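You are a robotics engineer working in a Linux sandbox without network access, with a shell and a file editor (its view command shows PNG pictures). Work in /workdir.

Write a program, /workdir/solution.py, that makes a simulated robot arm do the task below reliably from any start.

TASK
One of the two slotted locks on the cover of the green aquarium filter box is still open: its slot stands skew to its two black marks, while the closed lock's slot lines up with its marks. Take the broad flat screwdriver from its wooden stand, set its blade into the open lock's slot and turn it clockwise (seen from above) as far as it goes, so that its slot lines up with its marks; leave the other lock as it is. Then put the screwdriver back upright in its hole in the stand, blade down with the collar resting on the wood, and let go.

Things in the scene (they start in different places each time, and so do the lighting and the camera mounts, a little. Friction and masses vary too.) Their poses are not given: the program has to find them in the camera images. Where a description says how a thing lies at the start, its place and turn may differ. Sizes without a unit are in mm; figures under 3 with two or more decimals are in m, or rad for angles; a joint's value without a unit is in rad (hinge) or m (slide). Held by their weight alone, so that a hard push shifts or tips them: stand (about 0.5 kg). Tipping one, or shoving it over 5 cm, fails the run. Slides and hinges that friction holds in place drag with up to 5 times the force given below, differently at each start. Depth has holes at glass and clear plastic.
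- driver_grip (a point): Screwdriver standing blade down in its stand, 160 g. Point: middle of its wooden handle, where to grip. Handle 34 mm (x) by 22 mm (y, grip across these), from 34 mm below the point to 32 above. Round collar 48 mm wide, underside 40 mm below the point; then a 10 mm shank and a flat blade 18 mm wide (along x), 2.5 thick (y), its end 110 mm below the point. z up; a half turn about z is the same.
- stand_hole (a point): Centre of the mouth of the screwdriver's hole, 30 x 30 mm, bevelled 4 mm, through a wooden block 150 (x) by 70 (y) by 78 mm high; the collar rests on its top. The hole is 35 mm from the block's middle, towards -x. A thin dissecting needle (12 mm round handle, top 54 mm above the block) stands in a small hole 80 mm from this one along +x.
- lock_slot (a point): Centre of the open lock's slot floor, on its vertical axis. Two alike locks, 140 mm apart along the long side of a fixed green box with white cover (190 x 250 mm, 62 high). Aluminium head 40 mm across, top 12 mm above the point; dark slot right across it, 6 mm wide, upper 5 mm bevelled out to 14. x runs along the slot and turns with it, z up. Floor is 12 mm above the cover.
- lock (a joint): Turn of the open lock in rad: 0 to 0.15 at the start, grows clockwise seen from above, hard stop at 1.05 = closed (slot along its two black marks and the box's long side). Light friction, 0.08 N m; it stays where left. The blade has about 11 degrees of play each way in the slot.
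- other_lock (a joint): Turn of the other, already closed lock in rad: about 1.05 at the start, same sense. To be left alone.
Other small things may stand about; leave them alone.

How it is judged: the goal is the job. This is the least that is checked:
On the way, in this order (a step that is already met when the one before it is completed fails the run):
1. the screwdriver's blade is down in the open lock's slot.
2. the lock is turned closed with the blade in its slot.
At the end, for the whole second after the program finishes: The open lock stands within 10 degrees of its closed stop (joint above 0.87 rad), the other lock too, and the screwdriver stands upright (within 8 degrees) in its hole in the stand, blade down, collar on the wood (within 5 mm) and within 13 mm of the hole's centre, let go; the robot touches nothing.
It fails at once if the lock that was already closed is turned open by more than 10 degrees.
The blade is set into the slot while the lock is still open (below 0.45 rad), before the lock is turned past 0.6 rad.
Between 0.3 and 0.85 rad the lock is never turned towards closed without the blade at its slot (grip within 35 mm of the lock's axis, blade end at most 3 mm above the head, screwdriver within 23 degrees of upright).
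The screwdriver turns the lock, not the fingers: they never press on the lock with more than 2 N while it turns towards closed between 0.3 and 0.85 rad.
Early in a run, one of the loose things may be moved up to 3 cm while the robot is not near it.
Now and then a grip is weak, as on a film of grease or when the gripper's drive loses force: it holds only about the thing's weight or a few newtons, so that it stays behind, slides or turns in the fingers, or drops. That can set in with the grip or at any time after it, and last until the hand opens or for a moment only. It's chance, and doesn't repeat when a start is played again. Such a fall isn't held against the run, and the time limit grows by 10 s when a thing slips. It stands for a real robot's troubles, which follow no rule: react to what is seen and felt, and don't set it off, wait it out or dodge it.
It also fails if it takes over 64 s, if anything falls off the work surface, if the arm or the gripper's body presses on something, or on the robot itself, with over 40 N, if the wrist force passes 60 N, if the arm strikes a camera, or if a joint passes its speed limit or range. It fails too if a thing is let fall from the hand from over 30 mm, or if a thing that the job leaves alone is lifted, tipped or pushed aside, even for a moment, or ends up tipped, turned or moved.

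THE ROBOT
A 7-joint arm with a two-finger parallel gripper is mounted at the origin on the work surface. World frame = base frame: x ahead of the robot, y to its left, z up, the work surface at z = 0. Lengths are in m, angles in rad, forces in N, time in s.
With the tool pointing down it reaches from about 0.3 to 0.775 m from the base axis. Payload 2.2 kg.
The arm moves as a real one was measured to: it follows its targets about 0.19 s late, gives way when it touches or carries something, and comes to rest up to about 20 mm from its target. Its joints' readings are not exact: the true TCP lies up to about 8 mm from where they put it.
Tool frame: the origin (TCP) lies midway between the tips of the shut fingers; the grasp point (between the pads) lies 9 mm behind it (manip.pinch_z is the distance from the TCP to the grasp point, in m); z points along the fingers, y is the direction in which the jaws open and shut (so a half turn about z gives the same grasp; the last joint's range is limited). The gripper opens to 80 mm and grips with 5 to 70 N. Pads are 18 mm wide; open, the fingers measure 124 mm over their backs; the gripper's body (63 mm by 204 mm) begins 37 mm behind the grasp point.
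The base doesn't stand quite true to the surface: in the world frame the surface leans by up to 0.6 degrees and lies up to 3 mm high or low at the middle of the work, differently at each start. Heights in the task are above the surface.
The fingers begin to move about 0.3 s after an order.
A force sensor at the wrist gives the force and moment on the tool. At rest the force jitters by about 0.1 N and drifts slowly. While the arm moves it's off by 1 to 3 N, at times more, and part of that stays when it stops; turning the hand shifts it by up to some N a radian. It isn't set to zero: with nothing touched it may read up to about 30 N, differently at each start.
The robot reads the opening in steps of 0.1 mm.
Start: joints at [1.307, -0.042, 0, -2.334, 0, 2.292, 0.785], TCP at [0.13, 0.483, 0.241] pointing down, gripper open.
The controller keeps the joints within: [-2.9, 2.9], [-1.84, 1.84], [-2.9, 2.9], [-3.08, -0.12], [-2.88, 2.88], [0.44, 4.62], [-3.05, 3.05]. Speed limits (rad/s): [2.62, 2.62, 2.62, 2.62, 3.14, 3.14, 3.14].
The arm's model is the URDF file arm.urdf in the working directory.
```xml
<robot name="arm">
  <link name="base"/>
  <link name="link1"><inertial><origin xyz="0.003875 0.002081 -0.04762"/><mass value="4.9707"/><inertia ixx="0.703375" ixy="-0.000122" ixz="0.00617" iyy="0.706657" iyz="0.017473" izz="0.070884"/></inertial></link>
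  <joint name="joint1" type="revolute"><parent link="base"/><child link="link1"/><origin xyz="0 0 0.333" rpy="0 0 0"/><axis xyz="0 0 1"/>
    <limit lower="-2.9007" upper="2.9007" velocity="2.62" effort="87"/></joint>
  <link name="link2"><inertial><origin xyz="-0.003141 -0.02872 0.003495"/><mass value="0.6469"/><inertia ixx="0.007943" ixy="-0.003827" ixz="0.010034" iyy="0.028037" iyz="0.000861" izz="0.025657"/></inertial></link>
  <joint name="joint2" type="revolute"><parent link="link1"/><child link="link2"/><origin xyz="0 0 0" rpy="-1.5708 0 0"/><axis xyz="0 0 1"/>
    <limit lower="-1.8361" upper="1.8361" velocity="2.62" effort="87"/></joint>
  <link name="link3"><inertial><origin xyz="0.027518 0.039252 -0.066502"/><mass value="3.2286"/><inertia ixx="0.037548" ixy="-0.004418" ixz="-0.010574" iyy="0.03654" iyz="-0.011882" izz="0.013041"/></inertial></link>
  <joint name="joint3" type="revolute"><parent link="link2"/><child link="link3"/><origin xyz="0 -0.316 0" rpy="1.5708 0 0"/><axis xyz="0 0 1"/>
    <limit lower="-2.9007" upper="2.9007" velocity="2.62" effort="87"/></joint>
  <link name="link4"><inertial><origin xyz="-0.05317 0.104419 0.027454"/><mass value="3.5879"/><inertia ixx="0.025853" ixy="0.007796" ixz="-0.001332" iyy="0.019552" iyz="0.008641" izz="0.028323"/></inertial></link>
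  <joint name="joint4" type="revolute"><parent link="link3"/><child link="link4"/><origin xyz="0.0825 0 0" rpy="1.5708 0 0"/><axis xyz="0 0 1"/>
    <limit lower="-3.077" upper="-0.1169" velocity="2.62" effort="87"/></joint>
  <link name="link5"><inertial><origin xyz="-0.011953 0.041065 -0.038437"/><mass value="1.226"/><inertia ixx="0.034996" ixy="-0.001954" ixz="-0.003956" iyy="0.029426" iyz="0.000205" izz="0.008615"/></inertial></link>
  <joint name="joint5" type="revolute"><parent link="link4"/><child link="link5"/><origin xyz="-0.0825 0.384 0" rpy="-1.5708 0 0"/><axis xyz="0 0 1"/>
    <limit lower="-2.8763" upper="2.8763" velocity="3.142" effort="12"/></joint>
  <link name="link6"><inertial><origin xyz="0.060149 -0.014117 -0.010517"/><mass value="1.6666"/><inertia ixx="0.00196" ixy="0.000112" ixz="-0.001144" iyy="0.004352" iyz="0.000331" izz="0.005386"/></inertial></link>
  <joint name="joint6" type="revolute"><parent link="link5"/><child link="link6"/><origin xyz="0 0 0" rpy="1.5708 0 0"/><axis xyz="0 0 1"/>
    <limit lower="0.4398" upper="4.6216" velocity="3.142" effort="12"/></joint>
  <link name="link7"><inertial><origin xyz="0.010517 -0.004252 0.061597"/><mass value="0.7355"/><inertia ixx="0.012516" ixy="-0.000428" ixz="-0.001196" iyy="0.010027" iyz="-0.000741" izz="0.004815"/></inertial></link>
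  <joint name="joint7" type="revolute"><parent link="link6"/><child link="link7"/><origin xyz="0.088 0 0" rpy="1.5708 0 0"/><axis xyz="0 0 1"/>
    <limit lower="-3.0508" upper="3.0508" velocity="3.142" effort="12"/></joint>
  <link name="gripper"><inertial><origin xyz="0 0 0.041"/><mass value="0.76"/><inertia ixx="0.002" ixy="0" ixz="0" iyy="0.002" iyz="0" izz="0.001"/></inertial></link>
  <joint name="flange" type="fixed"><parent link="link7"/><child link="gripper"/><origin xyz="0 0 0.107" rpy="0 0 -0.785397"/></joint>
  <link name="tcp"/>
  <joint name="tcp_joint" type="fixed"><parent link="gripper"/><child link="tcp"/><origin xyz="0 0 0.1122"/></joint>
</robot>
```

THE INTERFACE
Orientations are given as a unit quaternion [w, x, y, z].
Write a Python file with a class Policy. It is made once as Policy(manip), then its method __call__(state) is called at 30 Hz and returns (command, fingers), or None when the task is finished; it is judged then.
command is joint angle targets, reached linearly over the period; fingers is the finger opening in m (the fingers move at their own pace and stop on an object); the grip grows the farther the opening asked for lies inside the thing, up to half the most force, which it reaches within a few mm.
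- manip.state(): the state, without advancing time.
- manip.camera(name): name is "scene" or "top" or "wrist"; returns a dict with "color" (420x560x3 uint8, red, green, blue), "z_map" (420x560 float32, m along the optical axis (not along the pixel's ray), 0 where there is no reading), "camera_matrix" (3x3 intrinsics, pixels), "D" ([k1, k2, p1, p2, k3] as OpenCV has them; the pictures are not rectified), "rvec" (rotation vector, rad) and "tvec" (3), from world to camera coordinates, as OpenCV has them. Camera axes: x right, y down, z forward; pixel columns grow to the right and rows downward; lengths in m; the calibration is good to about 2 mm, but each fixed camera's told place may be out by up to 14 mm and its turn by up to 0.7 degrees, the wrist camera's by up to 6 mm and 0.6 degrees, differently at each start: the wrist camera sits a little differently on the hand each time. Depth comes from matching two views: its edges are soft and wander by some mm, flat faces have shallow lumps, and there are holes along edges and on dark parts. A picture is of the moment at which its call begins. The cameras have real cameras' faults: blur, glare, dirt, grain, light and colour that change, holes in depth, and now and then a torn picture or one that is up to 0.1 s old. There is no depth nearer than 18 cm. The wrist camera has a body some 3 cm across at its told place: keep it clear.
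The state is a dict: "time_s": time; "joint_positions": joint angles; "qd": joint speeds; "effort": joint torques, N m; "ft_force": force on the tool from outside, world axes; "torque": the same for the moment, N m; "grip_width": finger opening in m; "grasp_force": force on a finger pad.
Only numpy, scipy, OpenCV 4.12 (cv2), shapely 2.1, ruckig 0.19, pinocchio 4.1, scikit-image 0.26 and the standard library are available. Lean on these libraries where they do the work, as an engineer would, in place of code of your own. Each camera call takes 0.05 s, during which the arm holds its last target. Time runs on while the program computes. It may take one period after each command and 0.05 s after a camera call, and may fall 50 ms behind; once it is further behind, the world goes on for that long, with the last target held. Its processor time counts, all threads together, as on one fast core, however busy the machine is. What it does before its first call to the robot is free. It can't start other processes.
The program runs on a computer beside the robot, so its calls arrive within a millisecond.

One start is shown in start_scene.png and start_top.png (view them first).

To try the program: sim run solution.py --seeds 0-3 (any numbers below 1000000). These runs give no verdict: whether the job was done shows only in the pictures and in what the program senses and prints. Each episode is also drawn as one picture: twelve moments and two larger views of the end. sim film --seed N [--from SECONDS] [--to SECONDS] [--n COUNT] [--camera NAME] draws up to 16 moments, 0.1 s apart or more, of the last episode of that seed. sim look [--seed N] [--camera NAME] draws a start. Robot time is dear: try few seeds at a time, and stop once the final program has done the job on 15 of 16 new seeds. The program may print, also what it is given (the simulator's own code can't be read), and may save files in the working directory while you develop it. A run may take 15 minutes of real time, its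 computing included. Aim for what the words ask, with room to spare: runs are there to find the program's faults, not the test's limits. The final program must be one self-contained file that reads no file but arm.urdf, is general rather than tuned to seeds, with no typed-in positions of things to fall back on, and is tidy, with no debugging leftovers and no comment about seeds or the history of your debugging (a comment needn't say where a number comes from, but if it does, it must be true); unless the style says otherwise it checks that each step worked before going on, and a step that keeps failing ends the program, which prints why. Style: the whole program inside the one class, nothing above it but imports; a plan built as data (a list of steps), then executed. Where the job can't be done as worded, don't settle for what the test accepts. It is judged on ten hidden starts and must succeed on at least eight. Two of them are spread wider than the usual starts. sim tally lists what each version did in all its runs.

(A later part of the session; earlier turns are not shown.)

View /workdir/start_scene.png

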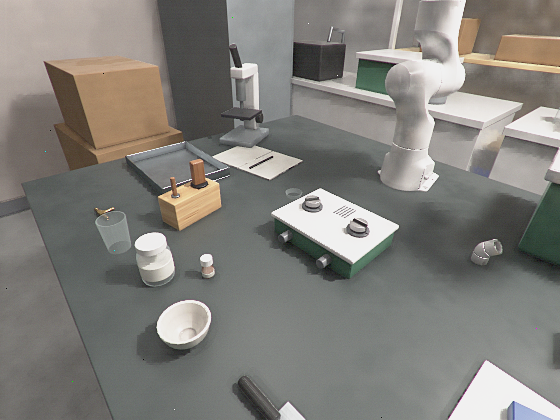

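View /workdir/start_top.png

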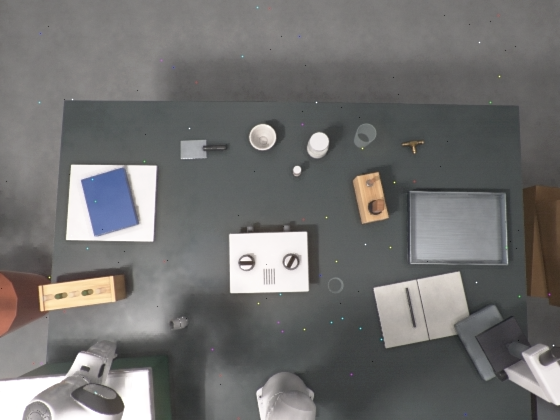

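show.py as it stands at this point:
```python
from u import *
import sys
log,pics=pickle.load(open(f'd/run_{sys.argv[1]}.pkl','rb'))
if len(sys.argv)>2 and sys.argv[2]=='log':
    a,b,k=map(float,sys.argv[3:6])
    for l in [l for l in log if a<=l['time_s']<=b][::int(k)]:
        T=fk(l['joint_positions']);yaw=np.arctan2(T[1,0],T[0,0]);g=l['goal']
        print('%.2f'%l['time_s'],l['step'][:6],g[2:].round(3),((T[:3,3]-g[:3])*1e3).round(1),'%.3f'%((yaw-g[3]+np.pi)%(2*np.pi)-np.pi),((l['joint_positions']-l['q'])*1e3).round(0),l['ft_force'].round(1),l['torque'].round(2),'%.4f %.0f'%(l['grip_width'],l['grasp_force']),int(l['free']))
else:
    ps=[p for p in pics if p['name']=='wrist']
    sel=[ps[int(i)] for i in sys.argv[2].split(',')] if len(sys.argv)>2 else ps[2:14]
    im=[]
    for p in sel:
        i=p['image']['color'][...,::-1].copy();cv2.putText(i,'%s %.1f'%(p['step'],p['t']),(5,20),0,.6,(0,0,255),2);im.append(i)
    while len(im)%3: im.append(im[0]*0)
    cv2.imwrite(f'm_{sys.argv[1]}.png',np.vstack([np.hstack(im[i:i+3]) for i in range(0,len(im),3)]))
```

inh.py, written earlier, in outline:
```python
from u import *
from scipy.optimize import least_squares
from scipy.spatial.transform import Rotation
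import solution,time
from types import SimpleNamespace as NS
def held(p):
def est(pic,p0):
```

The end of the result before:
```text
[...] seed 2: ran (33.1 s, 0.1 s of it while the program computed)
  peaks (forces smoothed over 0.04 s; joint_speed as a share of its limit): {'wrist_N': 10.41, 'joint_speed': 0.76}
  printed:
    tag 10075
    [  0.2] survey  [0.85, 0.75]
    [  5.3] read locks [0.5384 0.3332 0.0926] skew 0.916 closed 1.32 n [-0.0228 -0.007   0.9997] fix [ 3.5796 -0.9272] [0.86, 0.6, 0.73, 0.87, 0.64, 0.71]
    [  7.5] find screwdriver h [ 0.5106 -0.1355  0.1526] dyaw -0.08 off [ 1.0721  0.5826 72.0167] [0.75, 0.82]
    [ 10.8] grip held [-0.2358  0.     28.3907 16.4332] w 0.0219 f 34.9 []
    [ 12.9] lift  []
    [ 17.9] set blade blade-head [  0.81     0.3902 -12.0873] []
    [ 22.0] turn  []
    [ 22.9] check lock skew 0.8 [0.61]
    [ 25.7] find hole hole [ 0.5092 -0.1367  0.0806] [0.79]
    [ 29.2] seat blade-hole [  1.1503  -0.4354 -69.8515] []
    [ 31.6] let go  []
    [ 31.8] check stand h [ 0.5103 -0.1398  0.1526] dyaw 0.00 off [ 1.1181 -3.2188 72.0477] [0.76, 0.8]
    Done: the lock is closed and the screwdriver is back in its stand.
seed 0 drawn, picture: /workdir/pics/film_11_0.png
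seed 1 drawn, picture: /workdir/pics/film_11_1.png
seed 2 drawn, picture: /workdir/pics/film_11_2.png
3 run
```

```bash
cd /workdir; python3 show.py 10075; python3 show.py 10075 log 15.5 22 4;python3 show.py 10075 log 27.5 31 5; python3 show.py 3017 log 16.5 22 5; python3 -c "
from inh import *
for f in('11679','3017','10075'):
    log,pics=pickle.load(open(f'd/run_{f}.pkl','rb'))
    for p in pics[4:]:
        if p['hand'][2,3]>.235 and p['held'] is not None: est(p,p['held'])
"
```

View /workdir/m_10075.png

View /workdir/pics/film_11_2.png

```text
15.50 set bl [0.235 2.232 0.016] [-1.1  0.6 20.6] 0.000 [  2. -20.  -0.  29.   1. -58.   0.] [ -0.7  -2.  -10.9] [-0.06  0.1  -0.02] 0.0219 35 1
15.63 set bl [0.216 2.232 0.016] [-0.8  0.9 20.6] 0.001 [  2. -22.  -0.  27.   1. -57.  -1.] [ -0.4  -2.4 -11.8] [-0.07  0.08 -0.04] 0.0219 35 1
15.77 set bl [0.207 2.232 0.016] [-0.3  1.1 10.8] 0.002 [  3. -10.  -1.  17.   1. -34.  -1.] [  0.1  -1.3 -12.2] [-0.08  0.1  -0.02] 0.0219 35 1
15.90 set bl [0.205 2.232 0.016] [-0.1  1.2  1.6] 0.002 [  3.   2.  -1.   9.   1. -12.  -1.] [  0.   -1.8 -12.6] [-0.07  0.1  -0.02] 0.0219 35 1
16.03 set bl [0.205 2.232 0.016] [-0.1  0.9 -0.3] 0.002 [ 2.  4. -1.  6.  0. -7. -1.] [ -0.4  -2.4 -11.4] [-0.07  0.09 -0.04] 0.0219 35 1
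16.22 set bl [0.203 2.232 0.016] [0.1 0.3 1.4] 0.001 [  1.   1.  -1.   6.   0. -10.  -1.] [ -0.2  -2.5 -11.5] [-0.08  0.1  -0.04] 0.0219 35 1
16.35 set bl [0.201 2.232 0.016] [-0.1 -0.1  2.5] 0.001 [  1.  -2.  -1.   5.   0. -11.  -1.] [  0.1  -2.3 -11.7] [-0.1   0.13 -0.02] 0.0219 35 1
16.48 set bl [0.198 2.232 0.016] [-0.1 -0.   3. ] 0.001 [  1.  -3.  -1.   4.   1. -10.  -2.] [  0.   -2.5 -11.8] [-0.08  0.1  -0.03] 0.0219 35 1
16.62 set bl [0.195 2.232 0.016] [-0.1 -0.   3.1] 0.001 [  1.  -4.  -1.   4.   1. -10.  -2.] [ -0.6  -2.  -12.1] [-0.08  0.11 -0.02] 0.0219 35 1
16.75 set bl [0.193 2.232 0.016] [-0.1 -0.   2.8] 0.001 [ 1. -3. -1.  3.  1. -9. -2.] [ -0.5  -2.8 -11.9] [-0.08  0.11 -0.05] 0.0219 35 1
16.88 set bl [0.19  2.232 0.016] [-0.1  0.   2.6] 0.002 [ 1. -3. -1.  3.  1. -8. -2.] [ -0.5  -2.7 -11.8] [-0.09  0.12 -0.04] 0.0219 35 1
17.02 set bl [0.187 2.232 0.016] [-0.   0.1  2.6] 0.002 [ 1. -3. -1.  3.  1. -8. -2.] [  0.2  -2.3 -12.3] [-0.07  0.12 -0.03] 0.0219 35 1
17.15 set bl [0.185 2.232 0.016] [0.  0.  2.7] 0.002 [ 1. -3. -1.  3.  1. -7. -2.] [ -0.7  -2.3 -12.3] [-0.07  0.11 -0.03] 0.0219 35 1
17.28 set bl [0.182 2.232 0.016] [0.3 0.1 3.4] 0.002 [ 1. -4. -1.  3.  0. -7. -2.] [-0.4 -2.6 -9.7] [-0.16  0.18 -0.03] 0.0219 35 0
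17.42 set bl [0.179 2.232 0.016] [0.5 0.3 6.1] 0.002 [  1.  -8.  -1.   4.   0. -11.  -2.] [-0.9 -2.5 -8.9] [-0.2   0.3  -0.04] 0.0219 35 0
17.55 set bl [0.177 2.232 0.016] [0.5 0.3 8.7] 0.002 [  1. -12.  -1.   5.   1. -16.  -3.] [-1.3 -2.8 -7.2] [-0.28  0.44 -0.04] 0.0219 35 0
17.68 set bl [0.174 2.232 0.016] [ 0.5  0.3 11.3] 0.002 [  1. -16.  -1.   6.   1. -21.  -3.] [-1.8 -3.2 -5.6] [-0.38  0.6  -0.03] 0.0219 35 0
17.82 set bl [0.174 2.232 0.016] [ 0.6  0.3 11.3] 0.002 [  1. -16.  -1.   6.   0. -20.  -3.] [-2.1 -3.4 -4.2] [-0.49  0.75 -0.02] 0.0219 35 0
18.00 turn [0.174 2.229 0.016] [ 0.6  0.3 11.2] 0.005 [  1. -16.  -1.   6.   0. -20.  -6.] [-2.1 -3.4 -4.1] [-0.46  0.73 -0.04] 0.0219 35 0
18.13 turn [0.174 2.195 0.016] [ 0.6  0.3 11.2] 0.037 [  1. -17.  -1.   5.   0. -19. -37.] [-2.1 -3.2 -4.1] [-0.48  0.75 -0.01] 0.0219 35 0
18.27 turn [0.174 2.115 0.016] [ 0.6  0.3 11.2] 0.083 [  1. -17.  -1.   4.   0. -17. -84.] [-3.  -3.6 -3. ] [-0.63  1.06  0.02] 0.0219 35 0
18.40 turn [0.174 2.022 0.016] [ 0.4  0.2 11.2] 0.099 [   1.  -18.   -1.    2.    0.  -15. -100.] [-5.  -4.8 -0.7] [-0.82  1.62  0.01] 0.0219 35 0
18.53 turn [0.174 1.929 0.016] [-0.1 -0.1 11.1] 0.100 [   1.  -19.   -1.    1.   -0.  -16. -100.] [-4.5 -3.9 -1.7] [-0.67  1.59 -0.01] 0.0219 35 0
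18.67 turn [0.174 1.836 0.016] [-0.3 -0.1 11.2] 0.106 [   1.  -20.   -1.   -0.   -1.  -15. -105.] [-3.6 -4.8 -1.7] [-0.59  1.45  0.27] 0.0219 35 0
18.80 turn [0.174 1.742 0.016] [-0.5 -0.2 11.2] 0.111 [   1.  -20.   -1.   -1.   -1.  -14. -109.] [-3.9 -3.6 -1.8] [-0.5   1.47  0.31] 0.0219 35 0
18.93 turn [0.174 1.649 0.016] [-0.8 -0.2 11.2] 0.112 [   1.  -21.   -0.   -2.   -2.  -14. -110.] [-4.1 -3.9 -2.1] [-0.49  1.46  0.29] 0.0219 35 0
19.07 turn [0.174 1.556 0.016] [-1.  -0.2 11.2] 0.113 [   1.  -22.   -0.   -3.   -3.  -13. -110.] [-4.7 -4.2 -2.8] [-0.43  1.48  0.3 ] 0.0219 35 0
19.20 turn [0.174 1.462 0.016] [-1.2 -0.2 11.2] 0.114 [   2.  -22.   -0.   -4.   -4.  -13. -109.] [-4.6 -4.2 -2.6] [-0.4   1.49  0.28] 0.0219 35 0
19.33 turn [0.174 1.369 0.016] [-1.5 -0.2 11.2] 0.114 [   2.  -23.    0.   -5.   -5.  -12. -109.] [-4.3 -4.1 -3. ] [-0.36  1.47  0.31] 0.0219 35 0
19.47 turn [0.174 1.276 0.016] [-1.7 -0.2 11.2] 0.114 [   2.  -23.    0.   -6.   -5.  -12. -109.] [-3.9 -3.7 -2.9] [-0.33  1.47  0.3 ] 0.0219 35 0
19.60 turn [0.174 1.182 0.016] [-1.9 -0.1 11.2] 0.114 [   2.  -24.    0.   -7.   -5.  -12. -108.] [-4.5 -4.3 -2.9] [-0.29  1.45  0.27] 0.0219 35 0
19.73 turn [0.174 1.093 0.016] [-2.1 -0.1 11.2] 0.110 [   3.  -24.    0.   -7.   -5.  -11. -104.] [-4.3 -4.3 -3.1] [-0.27  1.41  0.28] 0.0219 35 0
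19.87 turn [0.174 1.036 0.016] [-2.3 -0.  11.2] 0.078 [  3. -24.   0.  -8.  -5. -11. -72.] [-4.7 -3.7 -3.6] [-0.21  1.43  0.27] 0.0219 35 0
20.00 turn [0.174 1.024 0.016] [-2.4  0.  11.2] 0.033 [  3. -25.   0.  -8.  -5. -12. -27.] [-4.5 -4.  -3.6] [-0.17  1.46  0.24] 0.0219 35 0
20.13 turn [0.174 1.024 0.016] [-2.4  0.1 11.2] 0.020 [  3. -25.   0.  -8.  -5. -12. -14.] [-4.7 -4.  -3.6] [-0.23  1.41  0.25] 0.0219 35 0
20.32 turn [0.174 1.025 0.016] [-2.4  0.1 11.2] 0.018 [  3. -25.   0.  -8.  -5. -12. -12.] [-4.7 -4.  -3.6] [-0.23  1.41  0.27] 0.0219 35 0
20.45 turn [0.174 1.048 0.016] [-2.4  0.1 11.2] -0.005 [  3. -24.   0.  -8.  -4. -12.  10.] [-4.7 -4.1 -3.7] [-0.22  1.41  0.28] 0.0219 35 0
20.58 turn [0.174 1.108 0.016] [-2.4  0.1 11.2] -0.050 [  3. -24.   0.  -7.  -3. -13.  54.] [-4.2 -3.9 -4.1] [-0.21  1.36  0.11] 0.0219 35 0
20.72 turn [0.174 1.17  0.016] [-2.4  0.1 11.2] -0.059 [  2. -24.   0.  -7.  -2. -14.  63.] [-3.5 -3.2 -4.2] [-0.12  1.23 -0.04] 0.0219 35 0
20.85 turn [0.174 1.196 0.016] [-2.4  0.1 11.2] -0.028 [  2. -24.   0.  -6.  -1. -14.  31.] [-2.2 -3.4 -4.9] [-0.07  0.73 -0.02] 0.0219 35 0
20.98 turn [0.174 1.197 0.016] [-2.4  0.1 11.2] -0.004 [  2. -24.   0.  -6.  -1. -14.   7.] [-1.3 -2.8 -5.3] [ 0.01  0.56 -0.03] 0.0219 35 0
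21.12 turn [0.174 1.197 0.016] [-2.4  0.1 11.2] -0.003 [  2. -24.   0.  -6.  -1. -14.   6.] [-1.4 -2.6 -5.3] [ 0.01  0.52 -0.03] 0.0219 35 0
21.25 turn [0.175 1.197 0.016] [-2.4  0.1 10.2] -0.003 [  2. -22.   0.  -7.  -1. -12.   6.] [-1.4 -2.6 -5.4] [-0.01  0.54 -0.02] 0.0219 35 0
21.38 turn [0.181 1.197 0.016] [-2.3  0.1  4.2] -0.003 [  2. -13.   0. -10.  -2.   0.   6.] [-1.6 -2.6 -8.3] [-0.    0.6  -0.04] 0.0219 35 0
21.52 turn [0.192 1.197 0.016] [-2.1  0.2 -6.6] -0.003 [  2.   3.   0. -16.  -2.  23.   6.] [ -1.9  -2.2 -12.8] [ 0.17  0.67 -0.04] 0.0219 35 0
21.65 turn [0.204 1.197 0.016] [ -1.8   0.4 -15.6] -0.002 [  2.  17.   0. -19.  -2.  39.   6.] [ -2.1  -2.4 -12.9] [ 0.22  0.65 -0.02] 0.0219 35 0
21.78 turn [0.213 1.197 0.016] [ -0.5   1.  -15.6] -0.002 [  2.  19.   0. -15.  -2.  38.   6.] [ -0.1  -3.2 -12.5] [ 0.12  0.1  -0.04] 0.0219 35 0
21.92 turn [0.215 1.197 0.016] [ 1.3  1.8 -7.7] -0.003 [ 2. 12.  0. -6. -2. 26.  6.] [  0.3  -3.1 -11.1] [ 0.11  0.1  -0.05] 0.0219 35 0
27.52 seat [0.176 0.368 0.016] [-0.1 -0.  12.7] 0.000 [ -2. -23.   1.   8.   1. -33.  -2.] [ -0.4  -2.4 -11.8] [ 0.16 -0.01 -0.02] 0.0219 35 1
27.68 seat [0.161 0.368 0.016] [ 0.1 -0.  13. ] 0.000 [ -1. -25.   1.   7.   1. -32.  -2.] [ -0.1  -2.5 -12.2] [ 0.17 -0.04 -0.01] 0.0219 35 1
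27.85 seat [0.146 0.368 0.016] [ 0.2 -0.3 12.7] 0.000 [ -1. -25.   1.   6.   1. -31.  -2.] [ -1.1  -3.3 -12.2] [ 0.18 -0.01 -0.01] 0.0219 35 1
28.02 seat [0.133 0.368 0.016] [ 0.3 -0.4 10.9] 0.000 [ -1. -22.   1.   4.   1. -27.  -2.] [ -0.1  -2.7 -12.1] [ 0.16 -0.01 -0.01] 0.0219 35 1
28.18 seat [0.128 0.368 0.016] [ 0.5 -0.3  3.5] 0.000 [-1. -6.  1.  3.  1. -9. -1.] [ -0.8  -3.  -12.3] [ 0.16 -0.03 -0.03] 0.0219 35 1
28.35 seat [0.126 0.368 0.016] [ 0.6 -0.2  1.1] 0.000 [-1. -1.  1.  3.  0. -4. -1.] [ -0.5  -3.  -12. ] [ 0.16 -0.02 -0.01] 0.0219 35 1
28.52 seat [0.123 0.368 0.016] [ 0.3 -0.2  2.3] 0.000 [-1. -4.  0.  2.  0. -7. -1.] [ -0.1  -3.  -12.1] [ 0.16 -0.01 -0.01] 0.0219 35 1
28.68 seat [0.119 0.368 0.016] [ 0.2 -0.1  2.6] 0.000 [-0. -5.  0.  2.  0. -7. -1.] [  0.2  -3.1 -11.9] [ 0.17 -0.01 -0.01] 0.0219 35 1
28.85 seat [0.116 0.368 0.016] [ 0.2 -0.1  2.7] 0.000 [-0. -5.  0.  1.  0. -7. -0.] [ -0.2  -2.7 -11.4] [ 0.15 -0.01 -0.  ] 0.0219 35 1
29.02 seat [0.113 0.368 0.016] [ 0.2 -0.1  2.1] 0.000 [-0. -4.  0.  1.  0. -5. -0.] [-4.8 -2.4 -0.8] [0.3  0.79 0.  ] 0.0219 35 0
29.18 let go [0.113 0.368 0.016] [ 0.8 -0.4  2.1] 0.000 [-0. -4.  0.  1.  0. -2. -0.] [ -0.8  -3.2 -10.1] [ 0.15  0.04 -0.02] 0.0219 35 0
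29.35 let go [0.113 0.368 0.016] [ 0.8 -0.4  2.1] 0.000 [-0. -4. -0.  1. -0. -2. -0.] [ -0.8  -3.  -10.1] [ 0.18  0.04 -0.03] 0.0219 35 0
29.52 let go [0.113 0.368 0.016] [ 0.9 -0.4  2.1] 0.000 [-0. -4. -0.  1. -0. -2. -0.] [ -0.6  -3.1 -10.1] [ 0.16  0.01 -0.01] 0.0230 0 0
29.68 let go [0.113 0.368 0.016] [ 1.  -0.4  2.2] 0.000 [-0. -4. -0.  1. -0. -1. -0.] [ -0.6  -3.  -10.1] [ 0.18  0.01 -0.01] 0.0375 0 0
29.85 let go [0.113 0.368 0.016] [ 1.  -0.4  2.2] 0.000 [-0. -4. -0.  1. -0. -1. -0.] [ -0.6  -3.  -10. ] [ 0.17  0.01 -0.03] 0.0541 0 0
30.02 let go [0.113 0.368 0.016] [ 1.  -0.4  2.2] 0.000 [-0. -4. -0.  1. -0. -1. -0.] [ -0.8  -3.1 -10. ] [ 0.16  0.02 -0.02] 0.0709 0 0
30.18 let go [0.113 0.368 0.016] [ 1.  -0.4  2.2] 0.000 [-0. -4. -0.  1. -0. -1. -0.] [ -0.6  -3.  -10. ] [ 0.16  0.01 -0.03] 0.0797 0 0
30.35 let go [0.114 0.368 0.016] [ 1.  -0.4  1.5] 0.000 [-0. -2. -0.  1. -0.  1. -0.] [-0.6 -3.1 -9.9] [ 0.15  0.01 -0.04] 0.0799 0 1
30.52 let go [0.126 0.368 0.016] [ 1.2 -0.4 -9.9] 0.000 [-0. 23. -0.  0. -1. 28.  1.] [ -0.6  -2.9 -10.9] [ 0.17  0.03 -0.01] 0.0799 0 1
30.68 let go [0.155 0.368 0.016] [  2.4  -0.6 -25.7] 0.000 [-0. 56. -0. -6. -2. 74.  2.] [ -0.9  -2.8 -11.2] [ 0.19 -0.   -0.02] 0.0799 0 1
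30.85 let go [0.188 0.368 0.016] [  2.   -0.7 -28.9] -0.000 [ -0.  57.  -0. -14.  -4.  81.   4.] [ -0.4  -3.4 -10.6] [ 0.17  0.01 -0.03] 0.0799 0 1
16.50 set bl [ 0.204 -0.345  0.011] [ 0.8  0.2 -1. ] -0.002 [ 2.  5. -2.  5. -1. -2.  2.] [-0.6 -6.5 -4.8] [-0.01 -0.02 -0.09] 0.0219 35 1
16.67 set bl [ 0.204 -0.345  0.011] [ 0.6  0.2 -0.7] -0.002 [ 1.  4. -1.  4. -0. -2.  2.] [-0.6 -6.4 -4.6] [-0.02 -0.03 -0.1 ] 0.0219 35 1
16.88 set bl [ 0.201 -0.345  0.011] [0.3 0.1 2.1] -0.001 [ 1. -1. -1.  4. -0. -7.  2.] [-0.3 -6.4 -3.9] [-0.   -0.06 -0.1 ] 0.0219 35 1
17.05 set bl [ 0.198 -0.345  0.011] [-0.5 -0.2  3.3] -0.001 [ 1. -5. -1.  1. -0. -7.  2.] [-0.2 -6.5 -4.5] [-0.   -0.04 -0.09] 0.0219 35 1
17.22 set bl [ 0.194 -0.345  0.011] [-0.9 -0.3  4.3] -0.001 [ 1. -9. -1. -2. -0. -7.  1.] [-0.2 -6.1 -4.6] [-0.01 -0.05 -0.09] 0.0219 35 1
17.38 set bl [ 0.191 -0.345  0.011] [-0.9 -0.3  4. ] -0.001 [ 1. -8. -0. -2. -0. -6.  1.] [ 0.  -6.5 -5.3] [-0.   -0.03 -0.08] 0.0219 35 1
17.55 set bl [ 0.188 -0.345  0.011] [-0.5  0.1  3.4] -0.001 [ 0. -6. -0. -1.  0. -5.  1.] [ 0.2 -5.8 -4.8] [ 0.12 -0.11 -0.1 ] 0.0219 35 1
17.72 set bl [ 0.184 -0.345  0.011] [-0.4  0.2  3.2] -0.001 [ 0. -5.  0.  0.  1. -6.  1.] [ 0.1 -5.6 -4.9] [ 0.06 -0.05 -0.1 ] 0.0219 35 1
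17.88 set bl [ 0.182 -0.345  0.011] [-0.2  0.2  2.5] -0.001 [ 0. -4.  0.  1.  1. -4.  0.] [-0.6 -6.4  3. ] [-0.1   0.28 -0.07] 0.0219 35 0
18.05 turn [ 0.182 -0.345  0.011] [0.4 0.3 2.6] -0.000 [-0. -4.  0.  1.  1. -2.  0.] [-0.4 -6.2 -2.9] [-0.    0.03 -0.09] 0.0219 35 0
18.27 turn [ 0.182 -0.369  0.011] [0.4 0.2 2.6] 0.023 [  0.  -4.   0.   1.   0.  -2. -23.] [-0.4 -6.3 -3.1] [ 0.02  0.02 -0.08] 0.0219 35 0
18.43 turn [ 0.182 -0.462  0.011] [0.4 0.2 2.7] 0.085 [ -0.  -3.   0.   1.   1.  -3. -86.] [-0.3 -6.2 -3.4] [ 0.03 -0.05 -0.07] 0.0219 35 0
18.60 turn [ 0.182 -0.578  0.011] [0.6 0.1 2.7] 0.101 [  -1.   -3.    0.    2.    1.   -3. -103.] [-0.1 -5.9 -3.6] [ 0.14 -0.09 -0.07] 0.0219 35 0
18.77 turn [ 0.182 -0.695  0.011] [0.9 0.5 2.6] 0.103 [  -0.   -2.    0.    3.    1.   -2. -103.] [-0.2 -5.8 -3. ] [ 0.02 -0.06  0.07] 0.0219 35 0
18.93 turn [ 0.182 -0.812  0.011] [0.9 0.3 2.6] 0.112 [  -1.   -2.    0.    4.    0.   -4. -112.] [-0.1 -6.8 -2.4] [-0.02 -0.04  0.26] 0.0219 35 0
19.10 turn [ 0.182 -0.928  0.011] [0.9 0.2 2.6] 0.115 [  -1.   -1.    0.    5.   -0.   -6. -115.] [-0.4 -6.1 -2.5] [-0.06  0.05  0.28] 0.0219 35 0
19.27 turn [ 0.182 -1.045  0.011] [1.  0.1 2.6] 0.115 [  -1.   -1.    0.    6.   -1.   -8. -115.] [-0.4 -6.6 -2.2] [-0.11  0.16  0.3 ] 0.0219 35 0
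19.43 turn [ 0.182 -1.162  0.011] [ 1.  -0.1  2.6] 0.116 [  -1.   -0.    0.    8.   -1.  -10. -116.] [-1.  -6.4 -1.6] [-0.13  0.22  0.32] 0.0219 35 0
19.60 turn [ 0.182 -1.278  0.011] [ 0.8 -0.2  2.6] 0.116 [  -1.   -0.    0.    8.   -1.  -11. -116.] [-0.7 -6.3 -1.7] [-0.1   0.04  0.3 ] 0.0219 35 0
19.77 turn [ 0.182 -1.395  0.011] [ 0.7 -0.3  2.6] 0.116 [  -1.   -1.    0.    7.   -1.  -11. -116.] [-0.1 -6.5 -2.4] [-0.1   0.03  0.32] 0.0219 35 0
19.93 turn [ 0.182 -1.51   0.011] [ 0.5 -0.5  2.6] 0.114 [  -1.   -1.    0.    7.   -0.  -12. -115.] [-0.6 -6.3 -2.2] [-0.12  0.03  0.34] 0.0219 35 0
20.10 turn [ 0.182 -1.584  0.011] [ 0.3 -0.6  2.6] 0.076 [ -1.  -1.   0.   6.  -0. -12. -77.] [-0.7 -5.7 -2.6] [-0.12  0.03  0.33] 0.0219 35 0
20.27 turn [ 0.182 -1.595  0.011] [ 0.2 -0.6  2.6] 0.026 [ -1.  -2.   0.   6.   0. -11. -27.] [-0.3 -6.1 -2.5] [-0.15  0.01  0.33] 0.0219 35 0
20.43 turn [ 0.182 -1.595  0.011] [ 0.2 -0.6  2.6] 0.020 [ -1.  -2.   0.   6.   0. -11. -21.] [-0.4 -6.  -2.6] [-0.14  0.01  0.35] 0.0219 35 0
20.65 turn [ 0.182 -1.581  0.011] [ 0.2 -0.6  2.6] 0.006 [ -1.  -2.   0.   5.  -0. -11.  -7.] [-0.4 -6.  -2.5] [-0.13  0.    0.36] 0.0219 35 0
20.82 turn [ 0.182 -1.51   0.011] [ 0.2 -0.6  2.6] -0.048 [ -1.  -2.   0.   5.  -0. -10.  48.] [-0.2 -6.1 -2.7] [-0.07 -0.08  0.19] 0.0219 35 0
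20.98 turn [ 0.182 -1.438  0.011] [ 0.2 -0.5  2.6] -0.053 [-1. -3.  1.  4. -1. -9. 53.] [ 0.6 -5.5 -3.2] [ 0.03 -0.2   0.03] 0.0219 35 0
21.15 turn [ 0.182 -1.421  0.011] [ 0.1 -0.4  2.6] -0.010 [-1. -3.  1.  4. -1. -9.  9.] [ 0.1 -5.8 -3.6] [-0.03 -0.07  0.04] 0.0219 35 0
21.32 turn [ 0.182 -1.421  0.011] [ 0.1 -0.4  2.6] -0.001 [-1. -3.  1.  4. -0. -9.  0.] [ 0.1 -5.7 -3. ] [-0.03 -0.06  0.03] 0.0219 35 0
21.48 turn [ 0.183 -1.421  0.011] [ 0.1 -0.4  1.7] -0.001 [-1. -1.  1.  3. -0. -7.  0.] [ 0.2 -5.6 -3.2] [-0.04 -0.06  0.  ] 0.0219 35 0
21.65 turn [ 0.191 -1.421  0.011] [ 0.2 -0.3 -6.6] -0.001 [-1. 10.  1. -2. -0. 10. -0.] [ 0.1 -5.5 -5.3] [-0.01 -0.08  0.02] 0.0219 35 0
21.82 turn [ 0.205 -1.421  0.011] [  0.6  -0.1 -14.4] -0.000 [ -1.  19.   1. -10.  -0.  32.  -0.] [-0.  -5.2 -4.9] [-0.03 -0.09  0.03] 0.0219 35 0
21.98 turn [ 0.213 -1.421  0.011] [  0.5  -0.1 -11. ] -0.000 [-1. 14.  1. -9.  0. 26. -1.] [-0.3 -6.  -4.9] [-0.02 -0.12  0.02] 0.0219 35 0
lift 12.7 [-3.6  0.1 27. ] 1.1 deg blade [ -1.4   0.1 106.2] 252 183 [0.0039 0.0004 0.0901] inl 1.0 0.043
set blade 14.9 [-4.2  0.5 24.9] 1.4 deg blade [ -1.3   0.5 108.4] 257 172 [0.0043 0.0003 0.0894] inl 0.99 0.038
check lock 22.7 [-4.   0.5 25.7] 1.1 deg blade [ -1.8   0.5 107.6] 252 174 [0.004  0.0001 0.0901] inl 1.0 0.039
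find hole 25.0 [-3.8  0.4 26.1] 1.0 deg blade [ -1.8   0.4 107.1] 256 181 [0.0037 0.0003 0.0887] inl 0.98 0.034
find hole 25.0 [-3.3  0.4 27.7] 1.0 deg blade [ -1.3   0.4 105.5] 249 175 [0.0039 0.0005 0.0885] inl 0.99 0.036
lift 12.8 [-4.1  0.1 29.1] 0.3 deg blade [ -3.5   0.1 104.1] 247 136 [0.0021 0.0002 0.0889] inl 0.99 0.041
set blade 14.7 [-4.4  0.1 28.6] 0.7 deg blade [ -3.1   0.1 104.6] 246 148 [0.0016 0.0006 0.0909] inl 1.0 0.039
check lock 23.0 [-4.2  0.4 27.6] 0.3 deg blade [ -3.6   0.4 105.6] 245 138 [0.0021 0.0008 0.0903] inl 1.0 0.038
find hole 25.6 [-4.3  0.3 29.5] 0.8 deg blade [ -2.8   0.3 103.7] 238 153 [0.0018 0.0006 0.0932] inl 0.99 0.038
find hole 25.6 [-4.1  0.2 29. ] 0.3 deg blade [ -3.5   0.2 104.2] 237 137 [0.0023 0.0003 0.0885] inl 0.99 0.039
lift 12.8 [-4.   0.2 26.9] 1.2 deg blade [ -1.5   0.2 106.4] 255 180 [0.0039 0.0004 0.0877] inl 0.99 0.035
set blade 15.1 [-2.6 -0.  28.8] 0.7 deg blade [ -1.2  -0.  104.4] 257 176 [0.0044 0.0002 0.0875] inl 0.99 0.036
check lock 22.9 [-4.   0.1 26.6] 1.2 deg blade [ -1.5   0.1 106.6] 258 176 [0.0043 0.0004 0.0867] inl 0.98 0.036
find hole 25.6 [-3.9  0.2 28. ] 1.6 deg blade [ -0.7   0.2 105.2] 251 176 [0.0036 0.0006 0.0884] inl 0.97 0.034
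find hole 25.6 [-4.3  0.4 26.5] 1.2 deg blade [ -1.9   0.4 106.8] 254 172 [0.0041 0.0005 0.0881] inl 0.98 0.038
```

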